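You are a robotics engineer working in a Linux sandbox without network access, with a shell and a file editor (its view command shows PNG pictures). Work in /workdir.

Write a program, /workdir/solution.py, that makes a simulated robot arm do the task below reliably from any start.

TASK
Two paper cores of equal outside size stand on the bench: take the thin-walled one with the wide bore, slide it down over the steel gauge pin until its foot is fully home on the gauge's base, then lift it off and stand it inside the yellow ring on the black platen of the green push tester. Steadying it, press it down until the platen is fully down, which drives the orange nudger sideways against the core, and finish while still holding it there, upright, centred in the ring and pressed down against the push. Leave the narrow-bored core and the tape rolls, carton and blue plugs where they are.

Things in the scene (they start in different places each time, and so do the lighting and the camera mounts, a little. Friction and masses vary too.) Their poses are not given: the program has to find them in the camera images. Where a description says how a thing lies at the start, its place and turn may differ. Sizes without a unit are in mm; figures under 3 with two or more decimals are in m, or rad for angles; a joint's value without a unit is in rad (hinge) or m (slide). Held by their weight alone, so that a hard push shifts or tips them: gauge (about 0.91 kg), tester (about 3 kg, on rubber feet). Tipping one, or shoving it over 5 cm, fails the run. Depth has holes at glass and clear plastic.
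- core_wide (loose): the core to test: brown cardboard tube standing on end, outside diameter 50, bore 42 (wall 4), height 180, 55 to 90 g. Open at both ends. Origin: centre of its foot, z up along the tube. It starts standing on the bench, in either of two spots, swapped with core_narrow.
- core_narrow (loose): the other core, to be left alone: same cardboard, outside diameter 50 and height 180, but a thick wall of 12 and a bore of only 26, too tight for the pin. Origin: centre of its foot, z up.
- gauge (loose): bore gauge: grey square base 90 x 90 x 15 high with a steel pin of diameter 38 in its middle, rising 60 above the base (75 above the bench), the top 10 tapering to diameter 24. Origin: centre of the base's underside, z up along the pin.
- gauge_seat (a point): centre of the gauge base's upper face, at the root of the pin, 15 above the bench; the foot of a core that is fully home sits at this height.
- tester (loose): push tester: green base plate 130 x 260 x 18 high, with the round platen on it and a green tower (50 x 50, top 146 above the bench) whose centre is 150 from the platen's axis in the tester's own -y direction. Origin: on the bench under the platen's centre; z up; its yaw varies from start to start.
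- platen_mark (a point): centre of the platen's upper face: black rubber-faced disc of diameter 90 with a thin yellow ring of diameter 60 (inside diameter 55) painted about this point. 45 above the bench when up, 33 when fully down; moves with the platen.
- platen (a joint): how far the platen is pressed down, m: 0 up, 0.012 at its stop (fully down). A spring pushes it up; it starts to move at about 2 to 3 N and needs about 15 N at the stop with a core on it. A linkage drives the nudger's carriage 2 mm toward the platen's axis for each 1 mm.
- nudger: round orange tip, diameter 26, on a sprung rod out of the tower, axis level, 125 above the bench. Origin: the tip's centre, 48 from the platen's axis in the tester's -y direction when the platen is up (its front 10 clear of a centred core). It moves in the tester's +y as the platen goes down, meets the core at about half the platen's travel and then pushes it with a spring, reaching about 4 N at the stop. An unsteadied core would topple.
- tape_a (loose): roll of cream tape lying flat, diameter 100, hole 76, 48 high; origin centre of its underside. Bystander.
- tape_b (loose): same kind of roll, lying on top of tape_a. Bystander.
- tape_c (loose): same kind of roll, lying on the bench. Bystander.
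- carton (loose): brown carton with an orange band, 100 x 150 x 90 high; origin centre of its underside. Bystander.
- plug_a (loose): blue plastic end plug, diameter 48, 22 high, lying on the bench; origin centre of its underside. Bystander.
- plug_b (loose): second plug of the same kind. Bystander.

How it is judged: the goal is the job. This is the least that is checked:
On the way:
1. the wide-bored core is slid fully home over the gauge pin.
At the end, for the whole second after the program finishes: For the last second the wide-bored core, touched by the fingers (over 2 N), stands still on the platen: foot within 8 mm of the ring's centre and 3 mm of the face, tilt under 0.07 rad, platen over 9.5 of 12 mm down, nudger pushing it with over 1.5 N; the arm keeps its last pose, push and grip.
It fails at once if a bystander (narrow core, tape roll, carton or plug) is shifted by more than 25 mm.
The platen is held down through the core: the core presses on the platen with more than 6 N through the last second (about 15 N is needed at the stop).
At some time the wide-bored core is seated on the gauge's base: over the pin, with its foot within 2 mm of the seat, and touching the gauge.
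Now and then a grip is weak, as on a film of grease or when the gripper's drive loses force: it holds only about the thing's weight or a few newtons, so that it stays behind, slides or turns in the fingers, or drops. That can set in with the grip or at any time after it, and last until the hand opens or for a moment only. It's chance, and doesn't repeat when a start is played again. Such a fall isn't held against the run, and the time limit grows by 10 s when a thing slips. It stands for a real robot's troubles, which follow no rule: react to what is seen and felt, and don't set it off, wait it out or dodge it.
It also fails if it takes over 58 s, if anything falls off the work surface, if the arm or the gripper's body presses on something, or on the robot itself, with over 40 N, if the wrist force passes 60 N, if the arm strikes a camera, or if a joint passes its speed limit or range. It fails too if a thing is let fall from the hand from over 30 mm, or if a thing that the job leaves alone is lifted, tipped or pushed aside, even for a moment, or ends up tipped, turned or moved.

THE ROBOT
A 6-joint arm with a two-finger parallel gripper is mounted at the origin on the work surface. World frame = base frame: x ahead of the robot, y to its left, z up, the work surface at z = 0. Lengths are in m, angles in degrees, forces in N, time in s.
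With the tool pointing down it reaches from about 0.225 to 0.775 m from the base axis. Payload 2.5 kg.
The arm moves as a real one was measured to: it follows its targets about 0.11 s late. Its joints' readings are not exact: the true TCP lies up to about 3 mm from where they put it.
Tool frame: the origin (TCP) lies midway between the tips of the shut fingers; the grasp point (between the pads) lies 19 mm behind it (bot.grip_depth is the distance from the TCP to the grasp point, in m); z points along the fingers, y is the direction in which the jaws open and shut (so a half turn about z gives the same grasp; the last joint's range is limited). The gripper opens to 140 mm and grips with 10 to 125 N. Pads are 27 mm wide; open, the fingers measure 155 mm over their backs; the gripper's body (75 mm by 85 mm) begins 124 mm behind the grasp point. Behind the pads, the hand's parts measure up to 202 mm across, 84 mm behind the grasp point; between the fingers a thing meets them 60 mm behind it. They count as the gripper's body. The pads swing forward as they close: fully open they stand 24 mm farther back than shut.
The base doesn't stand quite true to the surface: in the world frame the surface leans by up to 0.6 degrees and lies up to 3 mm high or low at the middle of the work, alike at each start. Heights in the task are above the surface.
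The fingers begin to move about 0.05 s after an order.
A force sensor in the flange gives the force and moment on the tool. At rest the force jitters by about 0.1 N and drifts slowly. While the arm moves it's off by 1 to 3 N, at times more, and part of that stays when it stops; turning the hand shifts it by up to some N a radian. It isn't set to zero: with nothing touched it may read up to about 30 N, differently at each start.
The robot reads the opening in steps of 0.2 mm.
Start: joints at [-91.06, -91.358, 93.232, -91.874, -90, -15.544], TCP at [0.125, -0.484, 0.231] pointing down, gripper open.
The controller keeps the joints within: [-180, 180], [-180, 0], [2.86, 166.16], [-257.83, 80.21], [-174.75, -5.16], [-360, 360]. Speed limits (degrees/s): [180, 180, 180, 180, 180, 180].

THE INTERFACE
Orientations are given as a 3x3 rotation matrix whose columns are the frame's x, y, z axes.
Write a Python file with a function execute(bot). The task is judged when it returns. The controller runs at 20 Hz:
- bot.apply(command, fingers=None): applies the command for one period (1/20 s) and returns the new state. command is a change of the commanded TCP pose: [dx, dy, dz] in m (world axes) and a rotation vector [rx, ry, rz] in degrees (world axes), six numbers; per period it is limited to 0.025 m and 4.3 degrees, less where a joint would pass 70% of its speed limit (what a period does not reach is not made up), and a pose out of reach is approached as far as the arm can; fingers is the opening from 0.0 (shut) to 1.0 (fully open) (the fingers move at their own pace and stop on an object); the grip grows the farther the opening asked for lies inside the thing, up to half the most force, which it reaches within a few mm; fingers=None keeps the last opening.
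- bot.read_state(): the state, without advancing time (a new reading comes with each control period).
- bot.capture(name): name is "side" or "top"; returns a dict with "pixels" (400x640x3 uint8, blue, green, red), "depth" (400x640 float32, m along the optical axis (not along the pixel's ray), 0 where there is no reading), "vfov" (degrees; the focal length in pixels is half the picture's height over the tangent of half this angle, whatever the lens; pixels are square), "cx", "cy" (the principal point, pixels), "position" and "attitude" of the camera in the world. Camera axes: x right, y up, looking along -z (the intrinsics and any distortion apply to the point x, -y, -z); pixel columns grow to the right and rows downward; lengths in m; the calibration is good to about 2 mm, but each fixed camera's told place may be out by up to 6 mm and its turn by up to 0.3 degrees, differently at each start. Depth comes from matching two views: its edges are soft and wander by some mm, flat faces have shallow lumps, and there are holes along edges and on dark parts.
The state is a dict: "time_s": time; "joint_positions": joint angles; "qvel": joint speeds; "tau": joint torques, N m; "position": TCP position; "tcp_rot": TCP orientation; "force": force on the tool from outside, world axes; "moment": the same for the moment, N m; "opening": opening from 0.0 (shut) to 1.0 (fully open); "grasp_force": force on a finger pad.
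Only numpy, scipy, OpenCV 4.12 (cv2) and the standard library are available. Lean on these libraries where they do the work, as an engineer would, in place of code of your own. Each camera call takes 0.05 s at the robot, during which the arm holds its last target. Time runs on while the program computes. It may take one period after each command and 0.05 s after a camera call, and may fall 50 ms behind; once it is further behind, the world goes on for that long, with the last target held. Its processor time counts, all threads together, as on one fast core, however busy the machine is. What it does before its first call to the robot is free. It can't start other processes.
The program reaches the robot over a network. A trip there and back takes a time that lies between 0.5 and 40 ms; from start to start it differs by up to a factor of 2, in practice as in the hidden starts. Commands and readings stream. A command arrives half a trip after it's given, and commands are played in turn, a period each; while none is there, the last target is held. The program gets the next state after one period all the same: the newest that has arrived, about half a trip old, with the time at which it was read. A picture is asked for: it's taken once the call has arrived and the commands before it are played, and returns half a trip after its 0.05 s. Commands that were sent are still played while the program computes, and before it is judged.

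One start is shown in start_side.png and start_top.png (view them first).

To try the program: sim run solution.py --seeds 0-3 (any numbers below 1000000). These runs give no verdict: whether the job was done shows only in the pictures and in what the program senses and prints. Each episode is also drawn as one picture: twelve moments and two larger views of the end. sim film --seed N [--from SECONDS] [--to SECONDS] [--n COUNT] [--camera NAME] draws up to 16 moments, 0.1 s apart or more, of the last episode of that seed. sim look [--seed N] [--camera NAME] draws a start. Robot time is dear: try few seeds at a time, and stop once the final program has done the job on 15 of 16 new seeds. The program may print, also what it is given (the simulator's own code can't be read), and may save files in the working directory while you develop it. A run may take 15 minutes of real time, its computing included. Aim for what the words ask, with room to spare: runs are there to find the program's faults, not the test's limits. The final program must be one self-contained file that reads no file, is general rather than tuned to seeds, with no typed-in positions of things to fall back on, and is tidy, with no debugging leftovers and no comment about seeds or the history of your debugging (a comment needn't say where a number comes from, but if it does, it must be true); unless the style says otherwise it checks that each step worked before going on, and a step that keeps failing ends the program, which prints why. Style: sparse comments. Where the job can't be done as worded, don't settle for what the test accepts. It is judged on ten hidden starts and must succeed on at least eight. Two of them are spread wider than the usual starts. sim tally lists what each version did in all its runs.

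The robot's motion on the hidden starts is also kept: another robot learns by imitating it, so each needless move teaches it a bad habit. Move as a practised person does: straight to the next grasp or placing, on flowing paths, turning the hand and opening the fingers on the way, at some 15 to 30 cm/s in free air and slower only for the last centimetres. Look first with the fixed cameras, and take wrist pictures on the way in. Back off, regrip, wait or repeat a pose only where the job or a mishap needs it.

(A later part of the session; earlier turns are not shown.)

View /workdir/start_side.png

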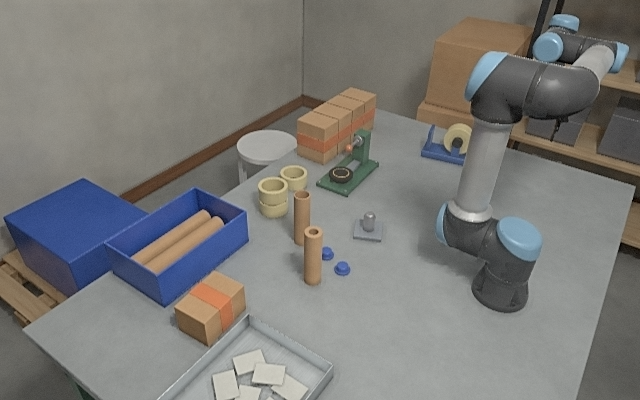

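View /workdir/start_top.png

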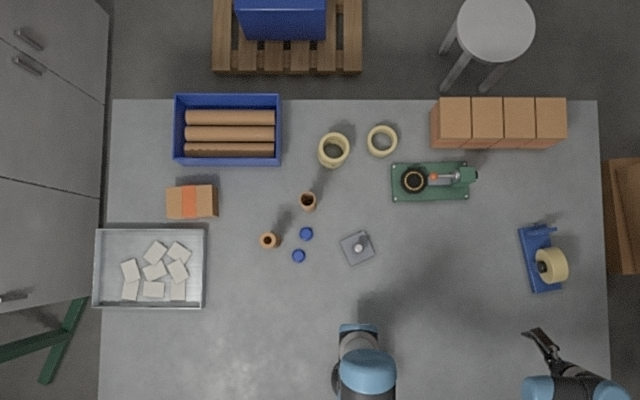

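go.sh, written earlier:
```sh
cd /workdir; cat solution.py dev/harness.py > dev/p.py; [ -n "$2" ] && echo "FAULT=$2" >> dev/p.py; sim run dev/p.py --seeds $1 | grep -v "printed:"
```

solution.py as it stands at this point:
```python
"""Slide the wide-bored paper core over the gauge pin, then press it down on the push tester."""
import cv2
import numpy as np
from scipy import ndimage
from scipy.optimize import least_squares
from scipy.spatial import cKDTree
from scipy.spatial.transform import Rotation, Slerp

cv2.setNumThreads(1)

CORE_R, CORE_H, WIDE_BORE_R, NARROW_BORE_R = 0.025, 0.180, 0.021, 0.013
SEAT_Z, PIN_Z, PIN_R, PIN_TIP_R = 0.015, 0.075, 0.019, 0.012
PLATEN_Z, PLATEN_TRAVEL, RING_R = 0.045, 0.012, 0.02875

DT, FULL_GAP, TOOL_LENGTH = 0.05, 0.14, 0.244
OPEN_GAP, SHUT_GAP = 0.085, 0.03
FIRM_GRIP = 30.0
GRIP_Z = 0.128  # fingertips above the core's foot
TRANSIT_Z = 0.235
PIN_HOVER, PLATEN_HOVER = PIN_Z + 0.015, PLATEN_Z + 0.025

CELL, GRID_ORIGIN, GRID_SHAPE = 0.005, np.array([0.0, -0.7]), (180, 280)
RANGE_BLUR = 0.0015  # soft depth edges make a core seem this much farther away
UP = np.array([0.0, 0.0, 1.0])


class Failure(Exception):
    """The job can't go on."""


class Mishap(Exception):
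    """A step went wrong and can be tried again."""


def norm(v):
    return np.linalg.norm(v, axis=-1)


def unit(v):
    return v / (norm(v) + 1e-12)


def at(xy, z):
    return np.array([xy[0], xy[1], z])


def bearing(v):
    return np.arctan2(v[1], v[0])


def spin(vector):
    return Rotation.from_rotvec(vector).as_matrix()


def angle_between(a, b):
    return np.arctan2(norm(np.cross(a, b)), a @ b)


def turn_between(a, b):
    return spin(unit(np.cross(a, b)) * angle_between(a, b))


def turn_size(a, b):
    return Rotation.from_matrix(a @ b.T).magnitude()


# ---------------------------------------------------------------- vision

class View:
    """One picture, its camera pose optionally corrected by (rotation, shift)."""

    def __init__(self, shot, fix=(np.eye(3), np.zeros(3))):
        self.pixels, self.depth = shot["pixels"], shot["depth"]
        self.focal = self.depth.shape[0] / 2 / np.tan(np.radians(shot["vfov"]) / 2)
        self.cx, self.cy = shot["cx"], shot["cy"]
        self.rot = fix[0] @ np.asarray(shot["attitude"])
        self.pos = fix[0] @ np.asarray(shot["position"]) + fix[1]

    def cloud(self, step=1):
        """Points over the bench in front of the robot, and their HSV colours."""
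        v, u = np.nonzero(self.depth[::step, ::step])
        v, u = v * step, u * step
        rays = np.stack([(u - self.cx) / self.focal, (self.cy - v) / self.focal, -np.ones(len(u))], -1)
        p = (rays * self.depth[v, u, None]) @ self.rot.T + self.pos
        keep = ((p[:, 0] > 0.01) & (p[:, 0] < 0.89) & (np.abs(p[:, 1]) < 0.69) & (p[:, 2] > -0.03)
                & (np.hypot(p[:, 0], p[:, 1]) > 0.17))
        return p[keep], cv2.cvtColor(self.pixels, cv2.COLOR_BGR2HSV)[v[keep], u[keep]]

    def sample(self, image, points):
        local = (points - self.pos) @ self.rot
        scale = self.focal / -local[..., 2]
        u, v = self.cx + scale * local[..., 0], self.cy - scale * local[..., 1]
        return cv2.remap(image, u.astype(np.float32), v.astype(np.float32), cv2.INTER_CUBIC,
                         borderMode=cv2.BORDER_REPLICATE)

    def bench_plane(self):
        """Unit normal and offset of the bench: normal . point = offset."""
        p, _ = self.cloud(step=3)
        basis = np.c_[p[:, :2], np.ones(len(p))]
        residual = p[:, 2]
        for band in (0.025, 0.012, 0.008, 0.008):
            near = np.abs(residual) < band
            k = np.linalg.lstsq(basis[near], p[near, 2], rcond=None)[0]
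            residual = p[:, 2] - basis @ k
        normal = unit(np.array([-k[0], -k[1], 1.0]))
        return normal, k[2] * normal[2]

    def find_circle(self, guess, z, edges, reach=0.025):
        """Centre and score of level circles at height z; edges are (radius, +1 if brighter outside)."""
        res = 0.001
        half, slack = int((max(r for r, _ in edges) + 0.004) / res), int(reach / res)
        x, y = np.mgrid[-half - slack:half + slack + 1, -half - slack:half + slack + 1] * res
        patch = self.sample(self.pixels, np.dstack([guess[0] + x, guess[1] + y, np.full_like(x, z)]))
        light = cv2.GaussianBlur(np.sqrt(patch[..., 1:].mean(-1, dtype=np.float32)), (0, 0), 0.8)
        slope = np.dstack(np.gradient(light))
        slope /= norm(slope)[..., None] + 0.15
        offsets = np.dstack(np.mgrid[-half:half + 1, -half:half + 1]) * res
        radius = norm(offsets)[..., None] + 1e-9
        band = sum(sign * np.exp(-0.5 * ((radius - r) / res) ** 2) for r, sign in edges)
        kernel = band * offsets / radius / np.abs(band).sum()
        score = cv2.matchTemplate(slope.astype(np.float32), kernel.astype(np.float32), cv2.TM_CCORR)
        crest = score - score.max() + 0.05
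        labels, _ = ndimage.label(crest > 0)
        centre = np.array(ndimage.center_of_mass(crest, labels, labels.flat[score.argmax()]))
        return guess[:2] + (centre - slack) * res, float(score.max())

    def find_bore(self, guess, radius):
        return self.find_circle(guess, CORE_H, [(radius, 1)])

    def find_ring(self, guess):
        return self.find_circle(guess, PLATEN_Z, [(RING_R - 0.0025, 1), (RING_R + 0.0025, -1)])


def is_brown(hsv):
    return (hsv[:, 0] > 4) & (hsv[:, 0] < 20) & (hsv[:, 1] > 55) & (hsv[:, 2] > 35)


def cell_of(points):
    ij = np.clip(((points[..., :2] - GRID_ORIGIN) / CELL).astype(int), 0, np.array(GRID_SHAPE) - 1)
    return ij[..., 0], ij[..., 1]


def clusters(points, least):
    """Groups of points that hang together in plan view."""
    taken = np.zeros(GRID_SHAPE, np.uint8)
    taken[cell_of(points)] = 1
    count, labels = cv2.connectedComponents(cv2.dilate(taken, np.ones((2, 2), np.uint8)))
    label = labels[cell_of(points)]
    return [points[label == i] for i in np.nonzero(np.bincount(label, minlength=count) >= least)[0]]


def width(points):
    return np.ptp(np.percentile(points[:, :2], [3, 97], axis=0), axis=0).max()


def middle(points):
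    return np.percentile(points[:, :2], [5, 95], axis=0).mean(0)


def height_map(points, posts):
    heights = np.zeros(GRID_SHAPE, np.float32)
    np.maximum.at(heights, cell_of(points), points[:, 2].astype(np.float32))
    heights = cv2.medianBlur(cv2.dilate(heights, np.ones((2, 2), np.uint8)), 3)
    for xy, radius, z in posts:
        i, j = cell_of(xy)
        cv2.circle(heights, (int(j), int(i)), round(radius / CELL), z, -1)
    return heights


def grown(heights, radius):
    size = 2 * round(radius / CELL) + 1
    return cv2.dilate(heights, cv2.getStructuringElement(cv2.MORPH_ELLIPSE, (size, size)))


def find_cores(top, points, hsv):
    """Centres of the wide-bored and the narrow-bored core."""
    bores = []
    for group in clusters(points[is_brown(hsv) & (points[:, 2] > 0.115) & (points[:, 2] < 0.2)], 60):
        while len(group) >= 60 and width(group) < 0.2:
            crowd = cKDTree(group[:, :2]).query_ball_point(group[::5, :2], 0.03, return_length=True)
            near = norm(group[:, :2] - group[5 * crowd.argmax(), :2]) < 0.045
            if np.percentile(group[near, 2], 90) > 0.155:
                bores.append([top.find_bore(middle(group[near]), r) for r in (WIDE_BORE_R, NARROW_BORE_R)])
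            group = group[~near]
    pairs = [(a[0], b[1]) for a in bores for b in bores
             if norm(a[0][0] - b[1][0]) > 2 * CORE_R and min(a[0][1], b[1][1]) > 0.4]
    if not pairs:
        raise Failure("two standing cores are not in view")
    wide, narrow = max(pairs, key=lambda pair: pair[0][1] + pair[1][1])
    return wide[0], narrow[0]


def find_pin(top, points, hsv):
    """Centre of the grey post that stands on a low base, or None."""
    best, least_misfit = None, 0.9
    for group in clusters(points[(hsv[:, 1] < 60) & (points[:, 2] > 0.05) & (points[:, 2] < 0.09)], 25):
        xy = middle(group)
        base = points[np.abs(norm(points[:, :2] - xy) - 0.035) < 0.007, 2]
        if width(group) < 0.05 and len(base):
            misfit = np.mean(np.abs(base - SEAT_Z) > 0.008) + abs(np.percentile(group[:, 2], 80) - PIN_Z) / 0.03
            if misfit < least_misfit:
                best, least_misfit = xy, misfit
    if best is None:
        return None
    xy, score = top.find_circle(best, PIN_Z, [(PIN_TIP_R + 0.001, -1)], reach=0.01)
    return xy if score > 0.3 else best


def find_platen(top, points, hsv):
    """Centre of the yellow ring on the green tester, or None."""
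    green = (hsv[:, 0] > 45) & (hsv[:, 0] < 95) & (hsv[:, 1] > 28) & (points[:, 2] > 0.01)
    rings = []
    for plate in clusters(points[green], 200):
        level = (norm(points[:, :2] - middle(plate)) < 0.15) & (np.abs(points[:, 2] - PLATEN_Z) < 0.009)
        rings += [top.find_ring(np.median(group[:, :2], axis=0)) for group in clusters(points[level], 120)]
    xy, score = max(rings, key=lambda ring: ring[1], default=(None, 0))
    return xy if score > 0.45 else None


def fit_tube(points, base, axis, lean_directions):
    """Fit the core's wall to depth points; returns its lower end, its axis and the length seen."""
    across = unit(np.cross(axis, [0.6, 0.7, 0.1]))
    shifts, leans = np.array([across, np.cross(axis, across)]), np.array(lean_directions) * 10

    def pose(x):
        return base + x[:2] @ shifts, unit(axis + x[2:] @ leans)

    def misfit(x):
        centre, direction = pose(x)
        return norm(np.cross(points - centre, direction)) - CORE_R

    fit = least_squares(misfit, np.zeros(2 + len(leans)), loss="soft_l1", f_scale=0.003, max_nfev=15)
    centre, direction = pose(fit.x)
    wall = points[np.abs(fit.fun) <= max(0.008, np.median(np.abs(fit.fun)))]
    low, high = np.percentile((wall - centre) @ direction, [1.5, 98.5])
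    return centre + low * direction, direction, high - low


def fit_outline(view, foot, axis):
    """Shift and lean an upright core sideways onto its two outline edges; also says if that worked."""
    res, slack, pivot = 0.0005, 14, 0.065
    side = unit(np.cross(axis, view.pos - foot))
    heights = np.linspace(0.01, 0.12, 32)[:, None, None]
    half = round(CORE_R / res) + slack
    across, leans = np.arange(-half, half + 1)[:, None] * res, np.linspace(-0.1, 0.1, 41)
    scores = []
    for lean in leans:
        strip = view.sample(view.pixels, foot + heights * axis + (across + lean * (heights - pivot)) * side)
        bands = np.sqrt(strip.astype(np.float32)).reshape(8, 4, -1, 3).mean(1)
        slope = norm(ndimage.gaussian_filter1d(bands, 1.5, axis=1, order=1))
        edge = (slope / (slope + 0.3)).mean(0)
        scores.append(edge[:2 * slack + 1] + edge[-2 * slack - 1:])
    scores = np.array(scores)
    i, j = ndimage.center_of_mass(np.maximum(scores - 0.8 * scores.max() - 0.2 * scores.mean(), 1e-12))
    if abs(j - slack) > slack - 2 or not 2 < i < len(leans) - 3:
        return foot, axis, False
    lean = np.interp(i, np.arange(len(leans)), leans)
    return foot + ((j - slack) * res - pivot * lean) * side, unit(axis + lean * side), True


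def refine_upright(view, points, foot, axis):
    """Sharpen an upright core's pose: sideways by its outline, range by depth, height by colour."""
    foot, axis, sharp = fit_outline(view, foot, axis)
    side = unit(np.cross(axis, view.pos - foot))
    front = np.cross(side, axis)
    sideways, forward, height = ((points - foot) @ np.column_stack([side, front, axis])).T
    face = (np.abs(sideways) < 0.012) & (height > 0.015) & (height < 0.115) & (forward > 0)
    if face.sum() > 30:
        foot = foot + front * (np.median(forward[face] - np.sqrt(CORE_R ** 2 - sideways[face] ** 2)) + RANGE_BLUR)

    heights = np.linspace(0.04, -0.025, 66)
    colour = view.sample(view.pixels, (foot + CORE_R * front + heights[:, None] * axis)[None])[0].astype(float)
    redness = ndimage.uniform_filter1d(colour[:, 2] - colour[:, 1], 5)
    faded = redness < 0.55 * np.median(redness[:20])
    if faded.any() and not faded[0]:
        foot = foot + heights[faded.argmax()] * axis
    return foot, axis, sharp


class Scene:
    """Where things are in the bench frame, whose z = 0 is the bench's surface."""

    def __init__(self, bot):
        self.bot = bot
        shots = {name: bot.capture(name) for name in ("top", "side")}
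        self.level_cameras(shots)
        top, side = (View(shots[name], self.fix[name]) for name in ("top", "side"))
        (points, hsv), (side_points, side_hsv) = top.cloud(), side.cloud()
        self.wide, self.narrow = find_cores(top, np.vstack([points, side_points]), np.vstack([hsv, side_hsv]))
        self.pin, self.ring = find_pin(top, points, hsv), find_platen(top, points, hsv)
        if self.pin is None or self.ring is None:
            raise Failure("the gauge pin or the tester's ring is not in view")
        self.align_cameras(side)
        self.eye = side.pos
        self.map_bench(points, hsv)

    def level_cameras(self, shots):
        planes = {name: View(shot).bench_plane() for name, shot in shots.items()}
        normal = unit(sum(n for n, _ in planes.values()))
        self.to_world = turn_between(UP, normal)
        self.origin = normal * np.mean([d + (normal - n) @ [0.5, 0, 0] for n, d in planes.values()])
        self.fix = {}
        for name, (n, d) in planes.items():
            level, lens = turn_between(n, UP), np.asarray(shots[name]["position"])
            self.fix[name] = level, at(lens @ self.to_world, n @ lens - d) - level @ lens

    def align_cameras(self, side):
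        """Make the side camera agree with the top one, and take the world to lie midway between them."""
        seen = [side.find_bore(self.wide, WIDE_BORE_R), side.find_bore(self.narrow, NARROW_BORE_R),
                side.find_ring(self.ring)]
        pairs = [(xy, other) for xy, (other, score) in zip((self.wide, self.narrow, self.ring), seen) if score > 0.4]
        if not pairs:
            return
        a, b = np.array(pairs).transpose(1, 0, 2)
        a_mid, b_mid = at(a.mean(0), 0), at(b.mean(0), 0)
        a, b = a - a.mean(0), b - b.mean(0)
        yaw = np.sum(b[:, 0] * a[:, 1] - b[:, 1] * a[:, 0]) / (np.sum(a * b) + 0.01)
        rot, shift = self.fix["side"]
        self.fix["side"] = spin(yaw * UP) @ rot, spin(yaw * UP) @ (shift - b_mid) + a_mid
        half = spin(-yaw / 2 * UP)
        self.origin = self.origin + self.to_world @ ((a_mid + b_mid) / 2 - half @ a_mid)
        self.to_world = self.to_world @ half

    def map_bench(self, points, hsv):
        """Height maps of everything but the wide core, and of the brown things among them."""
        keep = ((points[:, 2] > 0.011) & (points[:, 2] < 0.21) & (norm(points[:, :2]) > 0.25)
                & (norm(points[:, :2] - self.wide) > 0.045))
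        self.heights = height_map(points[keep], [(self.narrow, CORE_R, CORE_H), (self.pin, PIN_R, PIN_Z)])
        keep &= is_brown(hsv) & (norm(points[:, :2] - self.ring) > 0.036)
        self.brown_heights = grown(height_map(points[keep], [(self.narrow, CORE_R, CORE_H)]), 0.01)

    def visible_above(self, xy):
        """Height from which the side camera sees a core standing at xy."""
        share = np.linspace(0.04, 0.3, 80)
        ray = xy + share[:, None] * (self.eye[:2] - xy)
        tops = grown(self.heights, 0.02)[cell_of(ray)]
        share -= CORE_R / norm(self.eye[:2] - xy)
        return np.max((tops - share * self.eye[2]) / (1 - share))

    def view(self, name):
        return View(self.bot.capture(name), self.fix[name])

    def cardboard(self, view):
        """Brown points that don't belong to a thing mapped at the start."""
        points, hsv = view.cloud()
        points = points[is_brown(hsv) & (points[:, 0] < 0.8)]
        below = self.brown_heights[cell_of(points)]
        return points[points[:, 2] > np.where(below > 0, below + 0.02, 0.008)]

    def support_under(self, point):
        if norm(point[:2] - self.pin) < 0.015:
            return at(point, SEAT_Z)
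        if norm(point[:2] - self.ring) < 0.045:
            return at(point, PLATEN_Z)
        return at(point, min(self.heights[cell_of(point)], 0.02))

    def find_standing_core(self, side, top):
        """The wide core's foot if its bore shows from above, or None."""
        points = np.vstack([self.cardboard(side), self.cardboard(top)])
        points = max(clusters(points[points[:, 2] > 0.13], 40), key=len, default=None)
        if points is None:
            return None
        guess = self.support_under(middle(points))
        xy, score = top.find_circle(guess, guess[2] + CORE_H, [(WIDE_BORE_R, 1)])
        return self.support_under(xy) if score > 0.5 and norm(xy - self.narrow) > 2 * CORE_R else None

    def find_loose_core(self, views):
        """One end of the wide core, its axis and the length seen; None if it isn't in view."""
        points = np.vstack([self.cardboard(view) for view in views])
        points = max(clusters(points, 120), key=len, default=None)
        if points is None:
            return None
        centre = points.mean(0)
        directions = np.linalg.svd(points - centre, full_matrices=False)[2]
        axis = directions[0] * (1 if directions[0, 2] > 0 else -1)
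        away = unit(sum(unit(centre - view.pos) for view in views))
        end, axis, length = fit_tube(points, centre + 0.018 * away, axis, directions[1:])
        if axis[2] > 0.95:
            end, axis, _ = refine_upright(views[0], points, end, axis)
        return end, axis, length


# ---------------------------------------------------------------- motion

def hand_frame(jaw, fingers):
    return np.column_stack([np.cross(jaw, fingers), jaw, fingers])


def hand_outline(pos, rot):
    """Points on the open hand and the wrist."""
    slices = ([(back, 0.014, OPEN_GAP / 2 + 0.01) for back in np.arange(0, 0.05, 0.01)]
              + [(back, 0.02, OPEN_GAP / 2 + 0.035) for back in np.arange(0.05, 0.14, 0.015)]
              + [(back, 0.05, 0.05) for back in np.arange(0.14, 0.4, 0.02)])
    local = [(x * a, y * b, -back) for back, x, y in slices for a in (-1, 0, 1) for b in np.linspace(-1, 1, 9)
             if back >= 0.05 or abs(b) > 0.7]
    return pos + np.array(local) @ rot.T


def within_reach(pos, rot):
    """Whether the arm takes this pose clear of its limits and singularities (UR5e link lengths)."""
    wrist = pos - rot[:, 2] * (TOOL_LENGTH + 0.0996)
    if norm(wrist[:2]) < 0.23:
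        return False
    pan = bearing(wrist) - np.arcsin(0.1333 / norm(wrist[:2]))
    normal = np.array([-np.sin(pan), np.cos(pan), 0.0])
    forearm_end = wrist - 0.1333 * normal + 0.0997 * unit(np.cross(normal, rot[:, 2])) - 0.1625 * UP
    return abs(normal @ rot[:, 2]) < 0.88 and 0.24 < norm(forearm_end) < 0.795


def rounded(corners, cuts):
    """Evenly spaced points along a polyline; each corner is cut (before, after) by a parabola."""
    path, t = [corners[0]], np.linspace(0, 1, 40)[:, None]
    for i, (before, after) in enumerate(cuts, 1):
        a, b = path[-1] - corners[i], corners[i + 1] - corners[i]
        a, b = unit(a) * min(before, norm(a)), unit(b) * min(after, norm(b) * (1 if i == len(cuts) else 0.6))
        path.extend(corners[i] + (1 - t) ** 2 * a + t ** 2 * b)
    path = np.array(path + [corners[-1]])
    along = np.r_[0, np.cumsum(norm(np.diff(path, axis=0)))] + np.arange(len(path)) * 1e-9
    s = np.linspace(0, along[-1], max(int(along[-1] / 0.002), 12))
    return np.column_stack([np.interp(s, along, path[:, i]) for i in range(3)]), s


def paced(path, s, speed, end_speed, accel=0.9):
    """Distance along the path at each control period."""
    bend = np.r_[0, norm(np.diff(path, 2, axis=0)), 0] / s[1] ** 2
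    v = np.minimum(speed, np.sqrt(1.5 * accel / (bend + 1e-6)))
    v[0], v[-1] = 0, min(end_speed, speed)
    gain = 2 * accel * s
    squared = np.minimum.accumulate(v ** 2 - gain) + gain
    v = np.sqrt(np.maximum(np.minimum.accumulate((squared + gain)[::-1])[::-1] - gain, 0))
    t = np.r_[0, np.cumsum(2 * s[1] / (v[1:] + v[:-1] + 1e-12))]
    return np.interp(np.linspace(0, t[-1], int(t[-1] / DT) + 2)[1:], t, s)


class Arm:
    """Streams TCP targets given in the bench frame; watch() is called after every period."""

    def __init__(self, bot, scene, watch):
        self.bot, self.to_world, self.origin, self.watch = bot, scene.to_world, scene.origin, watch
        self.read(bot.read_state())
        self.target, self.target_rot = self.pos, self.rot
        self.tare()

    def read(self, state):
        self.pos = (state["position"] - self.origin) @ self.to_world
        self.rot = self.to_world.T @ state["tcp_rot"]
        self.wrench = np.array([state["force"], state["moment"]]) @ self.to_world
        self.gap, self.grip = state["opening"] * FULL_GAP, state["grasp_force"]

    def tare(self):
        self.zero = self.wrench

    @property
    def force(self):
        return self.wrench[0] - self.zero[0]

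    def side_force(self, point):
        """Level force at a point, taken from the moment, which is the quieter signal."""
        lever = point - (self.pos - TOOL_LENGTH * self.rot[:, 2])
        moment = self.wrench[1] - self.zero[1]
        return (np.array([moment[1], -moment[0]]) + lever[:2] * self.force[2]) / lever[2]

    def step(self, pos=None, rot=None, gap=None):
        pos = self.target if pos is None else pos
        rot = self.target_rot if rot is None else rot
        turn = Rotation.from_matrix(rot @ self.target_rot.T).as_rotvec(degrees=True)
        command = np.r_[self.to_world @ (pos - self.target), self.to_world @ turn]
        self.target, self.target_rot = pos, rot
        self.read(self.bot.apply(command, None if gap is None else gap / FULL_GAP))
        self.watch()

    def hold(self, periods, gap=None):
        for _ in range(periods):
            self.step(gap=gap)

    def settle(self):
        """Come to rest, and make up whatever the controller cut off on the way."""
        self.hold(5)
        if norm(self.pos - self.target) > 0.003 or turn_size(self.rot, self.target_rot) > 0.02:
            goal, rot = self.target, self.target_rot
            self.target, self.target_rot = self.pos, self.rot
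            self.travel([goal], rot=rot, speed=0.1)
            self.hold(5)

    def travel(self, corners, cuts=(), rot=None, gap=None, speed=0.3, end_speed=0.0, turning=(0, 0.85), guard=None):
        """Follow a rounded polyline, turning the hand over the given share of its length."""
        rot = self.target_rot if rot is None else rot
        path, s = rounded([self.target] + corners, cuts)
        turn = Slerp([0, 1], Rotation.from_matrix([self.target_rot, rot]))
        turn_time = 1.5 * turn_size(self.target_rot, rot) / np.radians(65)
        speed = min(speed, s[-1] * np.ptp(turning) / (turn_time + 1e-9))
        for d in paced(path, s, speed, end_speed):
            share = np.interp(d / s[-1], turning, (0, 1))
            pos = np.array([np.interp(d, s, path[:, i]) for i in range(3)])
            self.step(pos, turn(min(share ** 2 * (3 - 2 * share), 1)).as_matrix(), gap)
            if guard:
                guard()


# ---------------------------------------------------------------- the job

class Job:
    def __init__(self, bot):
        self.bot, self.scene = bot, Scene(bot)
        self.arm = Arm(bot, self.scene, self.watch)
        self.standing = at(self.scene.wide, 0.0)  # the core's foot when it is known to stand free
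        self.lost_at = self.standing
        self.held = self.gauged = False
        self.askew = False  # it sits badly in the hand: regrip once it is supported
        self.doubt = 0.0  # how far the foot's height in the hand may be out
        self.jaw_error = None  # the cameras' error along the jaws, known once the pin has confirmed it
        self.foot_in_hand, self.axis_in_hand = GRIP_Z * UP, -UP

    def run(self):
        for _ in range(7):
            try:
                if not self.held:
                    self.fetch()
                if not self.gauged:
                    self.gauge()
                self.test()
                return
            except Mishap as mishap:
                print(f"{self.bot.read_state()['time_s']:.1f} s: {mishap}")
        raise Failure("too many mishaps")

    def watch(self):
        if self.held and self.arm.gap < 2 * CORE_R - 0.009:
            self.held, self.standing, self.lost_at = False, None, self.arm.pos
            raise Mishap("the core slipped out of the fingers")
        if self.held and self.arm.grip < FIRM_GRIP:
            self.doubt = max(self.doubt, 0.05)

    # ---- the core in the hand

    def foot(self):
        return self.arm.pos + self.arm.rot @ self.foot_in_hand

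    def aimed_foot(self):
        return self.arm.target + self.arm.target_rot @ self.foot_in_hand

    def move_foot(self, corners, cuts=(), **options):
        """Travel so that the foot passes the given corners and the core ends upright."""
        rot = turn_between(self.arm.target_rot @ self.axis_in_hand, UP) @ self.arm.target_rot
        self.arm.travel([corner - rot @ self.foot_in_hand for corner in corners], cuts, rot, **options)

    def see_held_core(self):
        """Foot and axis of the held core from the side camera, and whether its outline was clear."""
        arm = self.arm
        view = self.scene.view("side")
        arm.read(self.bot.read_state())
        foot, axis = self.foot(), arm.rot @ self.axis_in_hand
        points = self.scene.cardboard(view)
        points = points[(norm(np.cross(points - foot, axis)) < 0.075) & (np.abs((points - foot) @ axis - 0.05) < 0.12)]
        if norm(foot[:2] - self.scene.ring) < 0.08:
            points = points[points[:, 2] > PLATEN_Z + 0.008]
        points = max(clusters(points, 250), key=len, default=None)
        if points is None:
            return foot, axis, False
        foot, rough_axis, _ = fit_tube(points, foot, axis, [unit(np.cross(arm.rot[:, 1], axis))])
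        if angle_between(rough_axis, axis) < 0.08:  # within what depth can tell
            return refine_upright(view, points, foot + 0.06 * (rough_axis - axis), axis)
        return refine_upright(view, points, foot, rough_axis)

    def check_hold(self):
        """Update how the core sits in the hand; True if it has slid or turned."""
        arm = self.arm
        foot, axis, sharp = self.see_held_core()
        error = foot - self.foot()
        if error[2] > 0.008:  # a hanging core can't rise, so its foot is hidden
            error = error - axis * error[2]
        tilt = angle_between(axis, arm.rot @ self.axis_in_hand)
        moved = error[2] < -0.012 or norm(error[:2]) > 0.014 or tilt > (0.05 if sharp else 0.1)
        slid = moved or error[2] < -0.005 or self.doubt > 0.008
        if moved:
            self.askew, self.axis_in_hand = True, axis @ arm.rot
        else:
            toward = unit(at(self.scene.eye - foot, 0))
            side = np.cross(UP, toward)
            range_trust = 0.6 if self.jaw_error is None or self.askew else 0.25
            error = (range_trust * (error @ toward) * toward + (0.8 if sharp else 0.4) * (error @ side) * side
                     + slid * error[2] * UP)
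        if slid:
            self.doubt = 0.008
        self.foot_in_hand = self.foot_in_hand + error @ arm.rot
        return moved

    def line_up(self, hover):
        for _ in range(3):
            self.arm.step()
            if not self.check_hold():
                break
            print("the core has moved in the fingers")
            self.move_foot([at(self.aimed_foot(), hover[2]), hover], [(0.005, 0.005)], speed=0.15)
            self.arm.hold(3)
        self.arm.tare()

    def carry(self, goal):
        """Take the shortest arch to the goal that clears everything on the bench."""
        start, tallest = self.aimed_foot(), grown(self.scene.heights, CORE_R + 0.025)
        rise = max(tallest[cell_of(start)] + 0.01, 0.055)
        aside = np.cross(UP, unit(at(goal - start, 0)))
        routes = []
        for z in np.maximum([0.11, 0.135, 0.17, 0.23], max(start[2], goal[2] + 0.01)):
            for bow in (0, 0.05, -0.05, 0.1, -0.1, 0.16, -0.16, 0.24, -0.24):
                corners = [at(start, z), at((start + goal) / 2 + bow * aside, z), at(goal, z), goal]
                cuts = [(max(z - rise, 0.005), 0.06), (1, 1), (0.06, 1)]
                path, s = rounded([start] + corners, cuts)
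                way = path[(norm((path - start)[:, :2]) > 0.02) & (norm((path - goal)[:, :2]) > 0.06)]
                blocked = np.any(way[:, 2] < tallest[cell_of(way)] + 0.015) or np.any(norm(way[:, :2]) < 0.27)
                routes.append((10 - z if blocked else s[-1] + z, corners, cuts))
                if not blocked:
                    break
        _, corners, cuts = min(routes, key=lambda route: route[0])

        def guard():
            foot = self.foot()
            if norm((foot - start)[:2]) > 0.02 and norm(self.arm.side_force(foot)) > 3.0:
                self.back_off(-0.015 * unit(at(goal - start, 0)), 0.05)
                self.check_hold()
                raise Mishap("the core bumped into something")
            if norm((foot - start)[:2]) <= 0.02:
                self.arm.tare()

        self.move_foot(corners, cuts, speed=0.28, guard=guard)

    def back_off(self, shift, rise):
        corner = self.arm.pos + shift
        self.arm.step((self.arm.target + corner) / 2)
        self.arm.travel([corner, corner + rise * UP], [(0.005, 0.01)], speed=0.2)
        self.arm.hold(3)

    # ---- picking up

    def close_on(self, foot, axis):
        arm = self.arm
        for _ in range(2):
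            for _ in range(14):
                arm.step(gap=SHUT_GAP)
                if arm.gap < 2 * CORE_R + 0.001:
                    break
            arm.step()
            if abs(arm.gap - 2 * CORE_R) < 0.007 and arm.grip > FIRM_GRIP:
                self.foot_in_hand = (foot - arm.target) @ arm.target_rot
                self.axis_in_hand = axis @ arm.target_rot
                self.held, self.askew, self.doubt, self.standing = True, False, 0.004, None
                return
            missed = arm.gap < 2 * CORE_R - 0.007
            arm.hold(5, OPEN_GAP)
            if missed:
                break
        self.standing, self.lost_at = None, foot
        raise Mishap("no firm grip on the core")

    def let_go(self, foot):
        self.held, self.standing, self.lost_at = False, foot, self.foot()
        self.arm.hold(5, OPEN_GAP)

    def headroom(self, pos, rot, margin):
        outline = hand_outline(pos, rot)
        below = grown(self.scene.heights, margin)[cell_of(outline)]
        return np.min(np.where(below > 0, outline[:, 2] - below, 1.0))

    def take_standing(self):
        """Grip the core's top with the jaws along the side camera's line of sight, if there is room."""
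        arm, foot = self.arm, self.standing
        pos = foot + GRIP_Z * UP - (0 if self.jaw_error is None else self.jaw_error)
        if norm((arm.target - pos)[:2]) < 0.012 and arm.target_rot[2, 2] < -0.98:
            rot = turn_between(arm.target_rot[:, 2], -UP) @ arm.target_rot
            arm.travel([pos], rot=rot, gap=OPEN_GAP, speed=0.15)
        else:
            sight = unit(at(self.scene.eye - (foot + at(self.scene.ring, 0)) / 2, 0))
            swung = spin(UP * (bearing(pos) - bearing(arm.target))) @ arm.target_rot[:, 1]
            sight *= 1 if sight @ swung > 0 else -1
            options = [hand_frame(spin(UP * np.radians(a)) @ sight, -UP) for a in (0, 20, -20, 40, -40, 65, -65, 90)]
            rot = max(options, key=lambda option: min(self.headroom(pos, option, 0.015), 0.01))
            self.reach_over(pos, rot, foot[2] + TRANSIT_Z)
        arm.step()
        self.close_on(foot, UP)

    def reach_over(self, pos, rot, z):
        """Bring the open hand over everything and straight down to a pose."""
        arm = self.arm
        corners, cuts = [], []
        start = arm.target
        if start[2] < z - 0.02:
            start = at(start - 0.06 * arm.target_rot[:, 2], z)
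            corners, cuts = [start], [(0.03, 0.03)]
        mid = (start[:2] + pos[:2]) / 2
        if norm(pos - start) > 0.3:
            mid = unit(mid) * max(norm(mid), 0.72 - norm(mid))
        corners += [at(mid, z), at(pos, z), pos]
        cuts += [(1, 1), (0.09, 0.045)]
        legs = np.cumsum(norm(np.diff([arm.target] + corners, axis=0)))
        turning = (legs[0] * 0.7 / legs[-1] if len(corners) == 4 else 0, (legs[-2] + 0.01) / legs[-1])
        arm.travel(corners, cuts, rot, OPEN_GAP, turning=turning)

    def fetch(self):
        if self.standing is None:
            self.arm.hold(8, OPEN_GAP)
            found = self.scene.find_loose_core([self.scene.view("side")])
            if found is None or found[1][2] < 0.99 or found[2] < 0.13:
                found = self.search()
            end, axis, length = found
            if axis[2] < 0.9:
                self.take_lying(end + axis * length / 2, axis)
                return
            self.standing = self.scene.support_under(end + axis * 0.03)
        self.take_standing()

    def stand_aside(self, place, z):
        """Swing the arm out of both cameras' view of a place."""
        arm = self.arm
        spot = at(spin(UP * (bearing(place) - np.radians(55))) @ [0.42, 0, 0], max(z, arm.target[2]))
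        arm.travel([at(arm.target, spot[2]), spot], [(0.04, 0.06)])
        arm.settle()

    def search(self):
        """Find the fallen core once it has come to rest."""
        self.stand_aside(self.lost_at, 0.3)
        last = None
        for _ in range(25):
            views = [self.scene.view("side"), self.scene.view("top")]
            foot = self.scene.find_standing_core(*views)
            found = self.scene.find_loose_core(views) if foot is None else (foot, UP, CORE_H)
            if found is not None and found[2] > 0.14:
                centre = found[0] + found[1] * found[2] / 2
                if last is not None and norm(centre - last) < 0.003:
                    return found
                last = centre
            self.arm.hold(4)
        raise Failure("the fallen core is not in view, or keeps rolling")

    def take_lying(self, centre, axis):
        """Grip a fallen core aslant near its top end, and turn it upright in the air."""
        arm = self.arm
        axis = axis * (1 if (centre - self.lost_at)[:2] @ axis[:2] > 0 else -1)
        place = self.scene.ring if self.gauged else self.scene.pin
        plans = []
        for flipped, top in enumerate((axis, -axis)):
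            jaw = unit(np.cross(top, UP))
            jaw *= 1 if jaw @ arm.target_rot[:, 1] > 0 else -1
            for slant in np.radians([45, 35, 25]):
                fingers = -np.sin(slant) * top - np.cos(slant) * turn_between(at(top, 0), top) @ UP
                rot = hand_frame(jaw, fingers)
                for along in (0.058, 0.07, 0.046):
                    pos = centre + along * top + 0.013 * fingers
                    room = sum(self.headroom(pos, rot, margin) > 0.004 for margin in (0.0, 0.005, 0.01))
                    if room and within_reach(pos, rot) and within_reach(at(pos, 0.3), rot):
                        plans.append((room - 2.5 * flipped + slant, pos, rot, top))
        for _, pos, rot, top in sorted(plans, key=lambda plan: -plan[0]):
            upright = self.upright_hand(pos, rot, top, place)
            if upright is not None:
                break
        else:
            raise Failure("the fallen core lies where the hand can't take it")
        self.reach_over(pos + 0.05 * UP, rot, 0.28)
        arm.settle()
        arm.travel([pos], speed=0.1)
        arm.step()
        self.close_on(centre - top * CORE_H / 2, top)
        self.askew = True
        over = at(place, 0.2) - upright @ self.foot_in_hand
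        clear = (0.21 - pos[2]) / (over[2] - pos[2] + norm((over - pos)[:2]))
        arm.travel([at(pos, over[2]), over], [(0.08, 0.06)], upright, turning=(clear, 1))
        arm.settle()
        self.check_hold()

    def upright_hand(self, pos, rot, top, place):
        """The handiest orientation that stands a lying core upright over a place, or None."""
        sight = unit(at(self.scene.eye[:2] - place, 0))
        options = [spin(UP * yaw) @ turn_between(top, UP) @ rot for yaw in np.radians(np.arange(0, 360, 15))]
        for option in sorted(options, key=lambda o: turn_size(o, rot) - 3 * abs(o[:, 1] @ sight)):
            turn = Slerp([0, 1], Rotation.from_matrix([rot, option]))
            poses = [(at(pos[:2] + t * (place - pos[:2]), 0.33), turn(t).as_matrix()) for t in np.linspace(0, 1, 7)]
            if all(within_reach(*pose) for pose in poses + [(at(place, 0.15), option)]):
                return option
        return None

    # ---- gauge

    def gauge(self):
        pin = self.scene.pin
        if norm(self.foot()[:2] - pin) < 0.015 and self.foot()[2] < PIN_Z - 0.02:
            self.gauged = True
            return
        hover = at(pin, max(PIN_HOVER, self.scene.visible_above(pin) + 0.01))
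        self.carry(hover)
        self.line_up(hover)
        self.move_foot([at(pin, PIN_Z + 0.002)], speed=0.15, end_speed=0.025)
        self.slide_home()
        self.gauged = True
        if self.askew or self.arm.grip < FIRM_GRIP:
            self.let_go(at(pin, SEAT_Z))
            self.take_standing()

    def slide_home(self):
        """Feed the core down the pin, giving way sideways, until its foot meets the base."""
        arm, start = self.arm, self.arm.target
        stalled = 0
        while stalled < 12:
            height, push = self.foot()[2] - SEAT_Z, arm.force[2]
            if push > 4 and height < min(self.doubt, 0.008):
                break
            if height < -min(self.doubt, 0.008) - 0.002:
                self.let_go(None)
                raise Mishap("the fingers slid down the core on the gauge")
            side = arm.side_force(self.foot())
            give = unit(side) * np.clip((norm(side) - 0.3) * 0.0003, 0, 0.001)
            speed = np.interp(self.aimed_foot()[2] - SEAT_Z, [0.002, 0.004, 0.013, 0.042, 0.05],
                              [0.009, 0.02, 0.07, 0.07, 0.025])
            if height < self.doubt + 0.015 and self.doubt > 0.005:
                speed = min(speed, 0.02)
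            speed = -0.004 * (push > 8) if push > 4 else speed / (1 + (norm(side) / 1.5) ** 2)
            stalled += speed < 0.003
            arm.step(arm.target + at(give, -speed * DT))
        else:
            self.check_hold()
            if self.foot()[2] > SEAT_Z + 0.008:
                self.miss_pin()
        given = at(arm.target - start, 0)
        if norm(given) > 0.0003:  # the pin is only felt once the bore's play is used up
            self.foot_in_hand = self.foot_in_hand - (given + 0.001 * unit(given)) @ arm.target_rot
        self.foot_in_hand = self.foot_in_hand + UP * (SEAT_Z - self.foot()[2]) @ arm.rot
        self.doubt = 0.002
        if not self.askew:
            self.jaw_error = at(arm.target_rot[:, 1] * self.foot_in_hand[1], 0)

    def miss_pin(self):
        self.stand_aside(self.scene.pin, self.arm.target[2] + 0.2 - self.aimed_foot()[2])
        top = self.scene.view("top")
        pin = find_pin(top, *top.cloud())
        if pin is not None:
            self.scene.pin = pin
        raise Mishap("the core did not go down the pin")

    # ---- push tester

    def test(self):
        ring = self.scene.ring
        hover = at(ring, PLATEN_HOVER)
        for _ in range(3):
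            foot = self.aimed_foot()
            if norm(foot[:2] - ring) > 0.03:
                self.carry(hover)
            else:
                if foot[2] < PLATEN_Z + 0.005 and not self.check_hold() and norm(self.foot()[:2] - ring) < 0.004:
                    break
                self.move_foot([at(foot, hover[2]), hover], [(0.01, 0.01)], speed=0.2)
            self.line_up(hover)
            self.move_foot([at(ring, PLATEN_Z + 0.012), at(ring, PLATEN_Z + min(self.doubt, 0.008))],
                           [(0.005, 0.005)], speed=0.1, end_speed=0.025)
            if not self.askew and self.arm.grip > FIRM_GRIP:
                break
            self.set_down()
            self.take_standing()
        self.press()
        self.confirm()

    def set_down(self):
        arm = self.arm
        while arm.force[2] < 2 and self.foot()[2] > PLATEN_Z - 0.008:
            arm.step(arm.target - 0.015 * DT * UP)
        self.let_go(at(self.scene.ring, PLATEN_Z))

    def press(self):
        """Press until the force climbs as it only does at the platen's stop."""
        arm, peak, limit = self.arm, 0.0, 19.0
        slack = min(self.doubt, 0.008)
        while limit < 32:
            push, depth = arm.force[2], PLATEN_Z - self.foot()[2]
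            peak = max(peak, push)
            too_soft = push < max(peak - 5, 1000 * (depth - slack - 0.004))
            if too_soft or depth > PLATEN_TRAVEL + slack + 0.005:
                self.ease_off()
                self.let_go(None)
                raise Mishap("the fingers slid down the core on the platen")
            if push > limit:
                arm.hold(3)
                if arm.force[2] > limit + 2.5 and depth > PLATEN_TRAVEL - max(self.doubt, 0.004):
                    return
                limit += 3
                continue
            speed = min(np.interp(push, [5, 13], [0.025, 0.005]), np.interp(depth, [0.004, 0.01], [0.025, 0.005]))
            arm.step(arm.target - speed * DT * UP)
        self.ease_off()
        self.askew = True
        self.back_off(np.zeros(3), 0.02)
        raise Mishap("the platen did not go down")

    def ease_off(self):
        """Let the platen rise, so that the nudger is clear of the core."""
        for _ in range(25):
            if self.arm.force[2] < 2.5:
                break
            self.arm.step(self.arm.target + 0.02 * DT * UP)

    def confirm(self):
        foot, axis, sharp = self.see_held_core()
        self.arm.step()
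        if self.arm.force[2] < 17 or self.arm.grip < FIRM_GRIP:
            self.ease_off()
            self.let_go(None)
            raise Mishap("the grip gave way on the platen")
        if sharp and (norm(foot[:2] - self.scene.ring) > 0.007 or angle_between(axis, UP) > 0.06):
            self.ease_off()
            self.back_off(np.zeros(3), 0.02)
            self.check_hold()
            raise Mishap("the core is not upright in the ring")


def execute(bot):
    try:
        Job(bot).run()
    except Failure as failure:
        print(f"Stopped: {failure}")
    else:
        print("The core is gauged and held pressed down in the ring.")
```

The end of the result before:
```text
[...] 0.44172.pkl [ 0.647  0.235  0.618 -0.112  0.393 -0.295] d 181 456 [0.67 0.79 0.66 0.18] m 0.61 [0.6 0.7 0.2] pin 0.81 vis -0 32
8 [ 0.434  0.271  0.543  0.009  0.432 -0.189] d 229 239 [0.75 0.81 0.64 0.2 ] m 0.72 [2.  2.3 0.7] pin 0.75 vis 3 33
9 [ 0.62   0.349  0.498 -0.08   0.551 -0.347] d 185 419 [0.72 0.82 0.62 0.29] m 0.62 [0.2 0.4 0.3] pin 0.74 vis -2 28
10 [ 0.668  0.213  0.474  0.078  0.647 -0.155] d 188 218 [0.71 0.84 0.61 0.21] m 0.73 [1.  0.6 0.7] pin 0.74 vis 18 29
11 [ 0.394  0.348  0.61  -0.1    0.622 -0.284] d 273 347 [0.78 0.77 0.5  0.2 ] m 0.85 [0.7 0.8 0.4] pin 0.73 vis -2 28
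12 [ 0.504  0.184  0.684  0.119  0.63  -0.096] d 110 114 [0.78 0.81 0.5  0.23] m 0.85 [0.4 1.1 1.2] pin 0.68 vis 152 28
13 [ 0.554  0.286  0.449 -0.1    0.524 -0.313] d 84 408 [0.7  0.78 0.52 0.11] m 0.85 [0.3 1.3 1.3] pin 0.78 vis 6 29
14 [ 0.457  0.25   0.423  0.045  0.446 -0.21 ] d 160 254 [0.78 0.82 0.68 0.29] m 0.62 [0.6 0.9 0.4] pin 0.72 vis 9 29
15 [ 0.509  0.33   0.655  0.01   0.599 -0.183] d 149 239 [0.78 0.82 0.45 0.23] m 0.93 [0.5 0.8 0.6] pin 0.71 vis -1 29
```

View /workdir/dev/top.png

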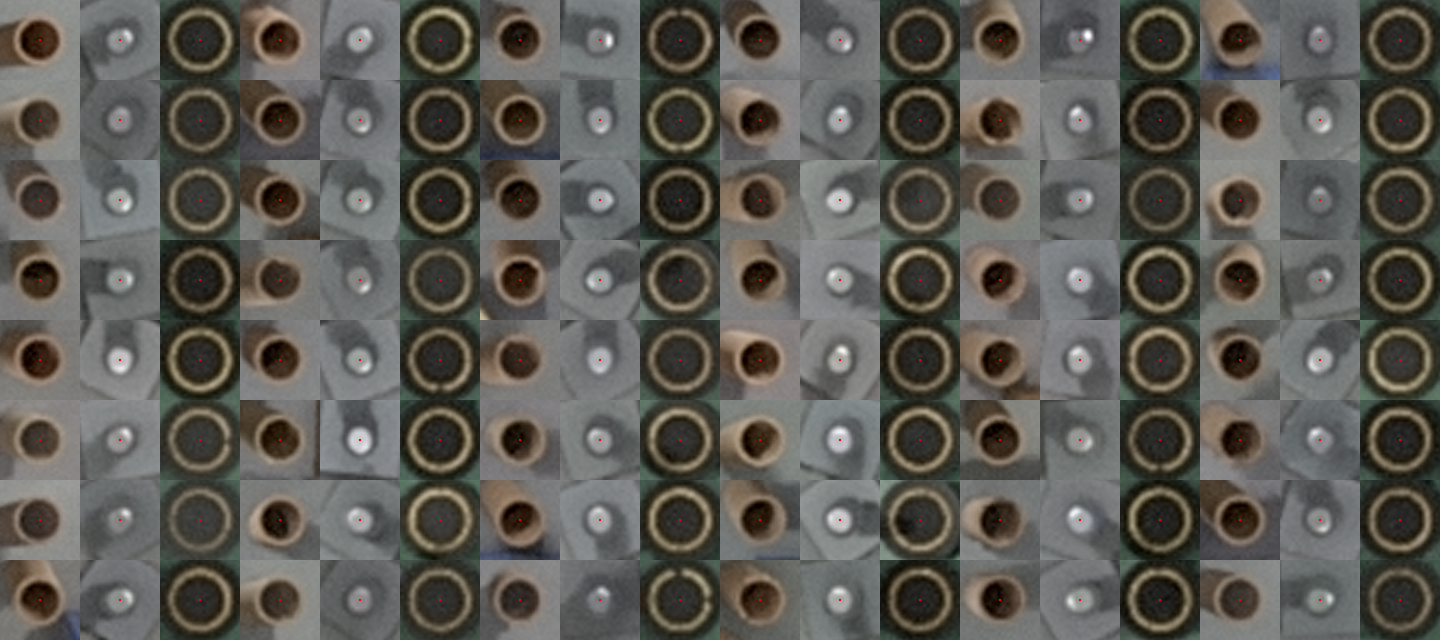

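```bash
cd /workdir; python3 - <<'E'
s=open('solution.py').read()
def rep(a,b):
    global s
    assert s.count(a)==1,(a,s.count(a)); s=s.replace(a,b)
rep('''        arm.step()
        self.close_on(foot, UP)''','''        arm.step()
        if norm((arm.pos - pos)[:2]) > 0.003 or abs(arm.pos[2] - pos[2]) > 0.008:
            arm.settle()
        self.close_on(foot, UP)''')
rep("hover = at(ring, PLATEN_HOVER)","hover = at(ring, max(PLATEN_HOVER, self.scene.visible_above(ring) + 0.01))")
open('solution.py','w').write(s)
E
bash dev/go.sh 10 "(lambda j: True,.054,.45)"; bash dev/go.sh 11 "(lambda j: norm(j.arm.pos[:2]-j.scene.wide)>.06,.054,.25)"; bash dev/go.sh 109 "(lambda j: j.gauged,.054,.45)";  bash dev/go.sh 14-15 "(lambda j: j.gauged and norm(j.arm.pos[:2]-j.scene.pin)>.04,.054,.25)"; bash dev/go.sh 16 "(lambda j: j.gauged and j.arm.force[2]>13 and j.foot()[2]>.025,.052,.25)"
```

```text
seed 10: ran (16.63 s, 0.05 s of it while the program computed)
  peaks (forces smoothed over 0.04 s; joint_speed as a share of its limit): {'wrist_N': 23.78, 'joint_speed': 0.33}
      scene [[0.504, 0.184], [0.612, 0.207], [0.684, 0.119], [0.63, -0.096]]
      3.8 close_on 
      FAULT at 3.8
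    4.4 s: the core slipped out of the fingers
      6.2 close_on 
      7.9 see_held_core err(side,range,z) [-1.3 -1.3 -4. ] tilt 1.4 True
      10.6 slide_home foot-in-hand [ -0.9  -3.  129. ] F [-0.8  0.3  4.9] footz 15.0
      12.3 see_held_core err(side,range,z) [ 1.3 -3.6 -1.4] tilt 1.5 True
      14.1 press foot-in-hand [ -1.9  -2.1 129. ] F [-4.3  3.5 24.6] footz 33.4
      14.1 see_held_core err(side,range,z) [-0.5 -2.1 -1.8] tilt 0.5 True vs ring [-1.5 -2.5 -1.4]
    DONE
      last second Fz 24.7..25.6 grip 64
      log 16 weak-grip samples 3
seed 10 drawn, picture: /workdir/pics/film_57_10.png
1 run
seed 11: ran (30.55 s, 0.12 s of it while the program computed)
  peaks (forces smoothed over 0.04 s; joint_speed as a share of its limit): {'wrist_N': 24.95, 'joint_speed': 0.55}
      scene [[0.554, 0.286], [0.635, 0.263], [0.449, -0.1], [0.524, -0.313]]
      4.2 close_on 
      FAULT at 5.0333
    5.5 s: the core slipped out of the fingers
      8.4 search (array([0.5511328 , 0.1182962 , 0.02212759]), array([ 0.96770197, -0.25207575,  0.003274  ]), np.float64(0.17238819840076772))
      12.6 close_on 
      16.3 see_held_core err(side,range,z) [-1.8 -2.  -6.8] tilt 1.0 True
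      16.3 take_lying 
      17.2 see_held_core err(side,range,z) [0.6 1.5 8.1] tilt 0.2 True
      20.4 slide_home foot-in-hand [104.7  -2.6  92.4] F [0.8 0.7 7.4] footz 15.0
      24.6 close_on 
      26.3 see_held_core err(side,range,z) [ 0.5 -1.7  1. ] tilt 0.5 True
      28.1 press foot-in-hand [ -0.4   1.  128. ] F [-4.3  5.4 24.7] footz 33.6
      28.1 see_held_core err(side,range,z) [ 0.3 -2.7 22.3] tilt 0.4 True vs ring [-0.4 -3.3 22.9]
    DONE
      last second Fz 24.8..25.4 grip 64
      log 17 weak-grip samples 2
seed 11 drawn, picture: /workdir/pics/film_58_11.png
1 run
seed 109: ran (16.97 s, 0.05 s of it while the program computed)
  peaks (forces smoothed over 0.04 s; joint_speed as a share of its limit): {'wrist_N': 26.46, 'joint_speed': 0.27}
      scene [[0.514, 0.249], [0.427, 0.276], [0.492, 0.117], [0.413, -0.175]]
      4.0 close_on 
      5.3 see_held_core err(side,range,z) [-3.2 -2.2  1.9] tilt 0.6 True
      7.6 slide_home foot-in-hand [  0.5   0.8 128. ] F [-0.8  1.6  6.9] footz 15.0
      FAULT at 7.625
    8.3 s: the core slipped out of the fingers
      10.6 close_on 
      12.6 see_held_core err(side,range,z) [ 1.8 -1.9 -0.3] tilt 0.1 True
      14.4 press foot-in-hand [ -1.7   1.1 128. ] F [-5.6  5.  25.8] footz 32.9
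      14.4 see_held_core err(side,range,z) [ 1.4 -1.1 -0.3] tilt 0.2 True vs ring [ 0.7 -1.5 -0.4]
    DONE
      last second Fz 25.9..26.3 grip 64
      log 18 weak-grip samples 2
seed 109 drawn, picture: /workdir/pics/film_59_109.png
1 run
seed 14: ran (14.48 s, 0.12 s of it while the program computed)
  peaks (forces smoothed over 0.04 s; joint_speed as a share of its limit): {'wrist_N': 9.11, 'joint_speed': 0.25}
      scene [[0.354, 0.274], [0.639, 0.218], [0.501, -0.063], [0.605, -0.212]]
      4.0 close_on 
      6.1 see_held_core err(side,range,z) [-3.3  1.2  1.1] tilt 1.6 True
      8.2 slide_home foot-in-hand [  2.7  -0.7 127.8] F [-0.   0.3  6.9] footz 15.0
      FAULT at 9.0833
    9.5 s: the core slipped out of the fingers
      13.0 search (array([ 0.66342169, -0.06723281,  0.02404848]), array([ 0.68459464, -0.72891254, -0.004086  ]), np.float64(0.17076342531693137))
    STOPPED the fallen core lies where the hand can't take it
      log 19 weak-grip samples 3
seed 15: ran (33.6 s, 0.11 s of it while the program computed)
  peaks (forces smoothed over 0.04 s; joint_speed as a share of its limit): {'wrist_N': 19.95, 'joint_speed': 0.46}
      scene [[0.444, 0.433], [0.659, 0.219], [0.534, -0.014], [0.668, -0.158]]
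      4.5 close_on 
      7.0 see_held_core err(side,range,z) [-2.1  1.7  0.6] tilt 0.3 True
      9.0 slide_home foot-in-hand [  0.5  -2.2 129. ] F [-1.   0.7  8.6] footz 15.0
      FAULT at 9.8833
    10.3 s: the core slipped out of the fingers
      13.9 search (array([ 0.36929407, -0.33992216,  0.02302063]), array([-0.75400421,  0.65682915,  0.00728815]), np.float64(0.16877481658993382))
      19.4 close_on 
      23.3 see_held_core err(side,range,z) [-0.3  3.8  6.9] tilt 1.9 True
      23.3 take_lying 
      24.4 see_held_core err(side,range,z) [ 1.4  3.6 -5.4] tilt 0.6 True
      29.4 close_on 
      29.4 see_held_core err(side,range,z) [-0.5 -1.7 -2.1] tilt 0.4 True
      31.1 press foot-in-hand [  0.3  -1.7 128. ] F [-4.4  3.3 22.4] footz 32.8
      31.1 see_held_core err(side,range,z) [-0.6  2.5  5.6] tilt 0.3 True vs ring [-1.8  1.7  5.4]
    DONE
      last second Fz 22.3..22.9 grip 63
      log 20 weak-grip samples 5
seed 14 drawn, picture: /workdir/pics/film_61_14.png
seed 15 drawn, picture: /workdir/pics/film_61_15.png
2 run
seed 16: ran (18.37 s, 0.05 s of it while the program computed)
  peaks (forces smoothed over 0.04 s; joint_speed as a share of its limit): {'wrist_N': 24.09, 'joint_speed': 0.24}
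      scene [[0.61, 0.093], [0.443, 0.324], [0.512, -0.083], [0.622, -0.244]]
      3.7 close_on 
      5.2 see_held_core err(side,range,z) [-6.  -4.7 -0.3] tilt 2.2 True
      7.5 slide_home foot-in-hand [  0.4  -0.3 128. ] F [-0.9  0.7  5.1] footz 15.0
      9.1 see_held_core err(side,range,z) [ 0.6 -4.6  0.3] tilt 0.1 True
      FAULT at 10.2667
    10.6 s: the fingers slid down the core on the platen
      11.7 close_on 
      11.7 see_held_core err(side,range,z) [ 0.6 -2.  -7.8] tilt 1.2 True
      12.3 see_held_core err(side,range,z) [-0.8 -3.3  3.5] tilt 0.5 True
      15.9 press foot-in-hand [1.000e-01 1.000e+00 1.358e+02] F [-3.5  6.5 23.6] footz 24.7
      15.9 see_held_core err(side,range,z) [ 1.  -0.5  4.8] tilt 1.0 True vs ring [-0.1 -0.7 -3.5]
    DONE
      last second Fz 23.5..24.1 grip 64
      log 21 weak-grip samples 2
seed 16 drawn, picture: /workdir/pics/film_62_16.png
1 run
```

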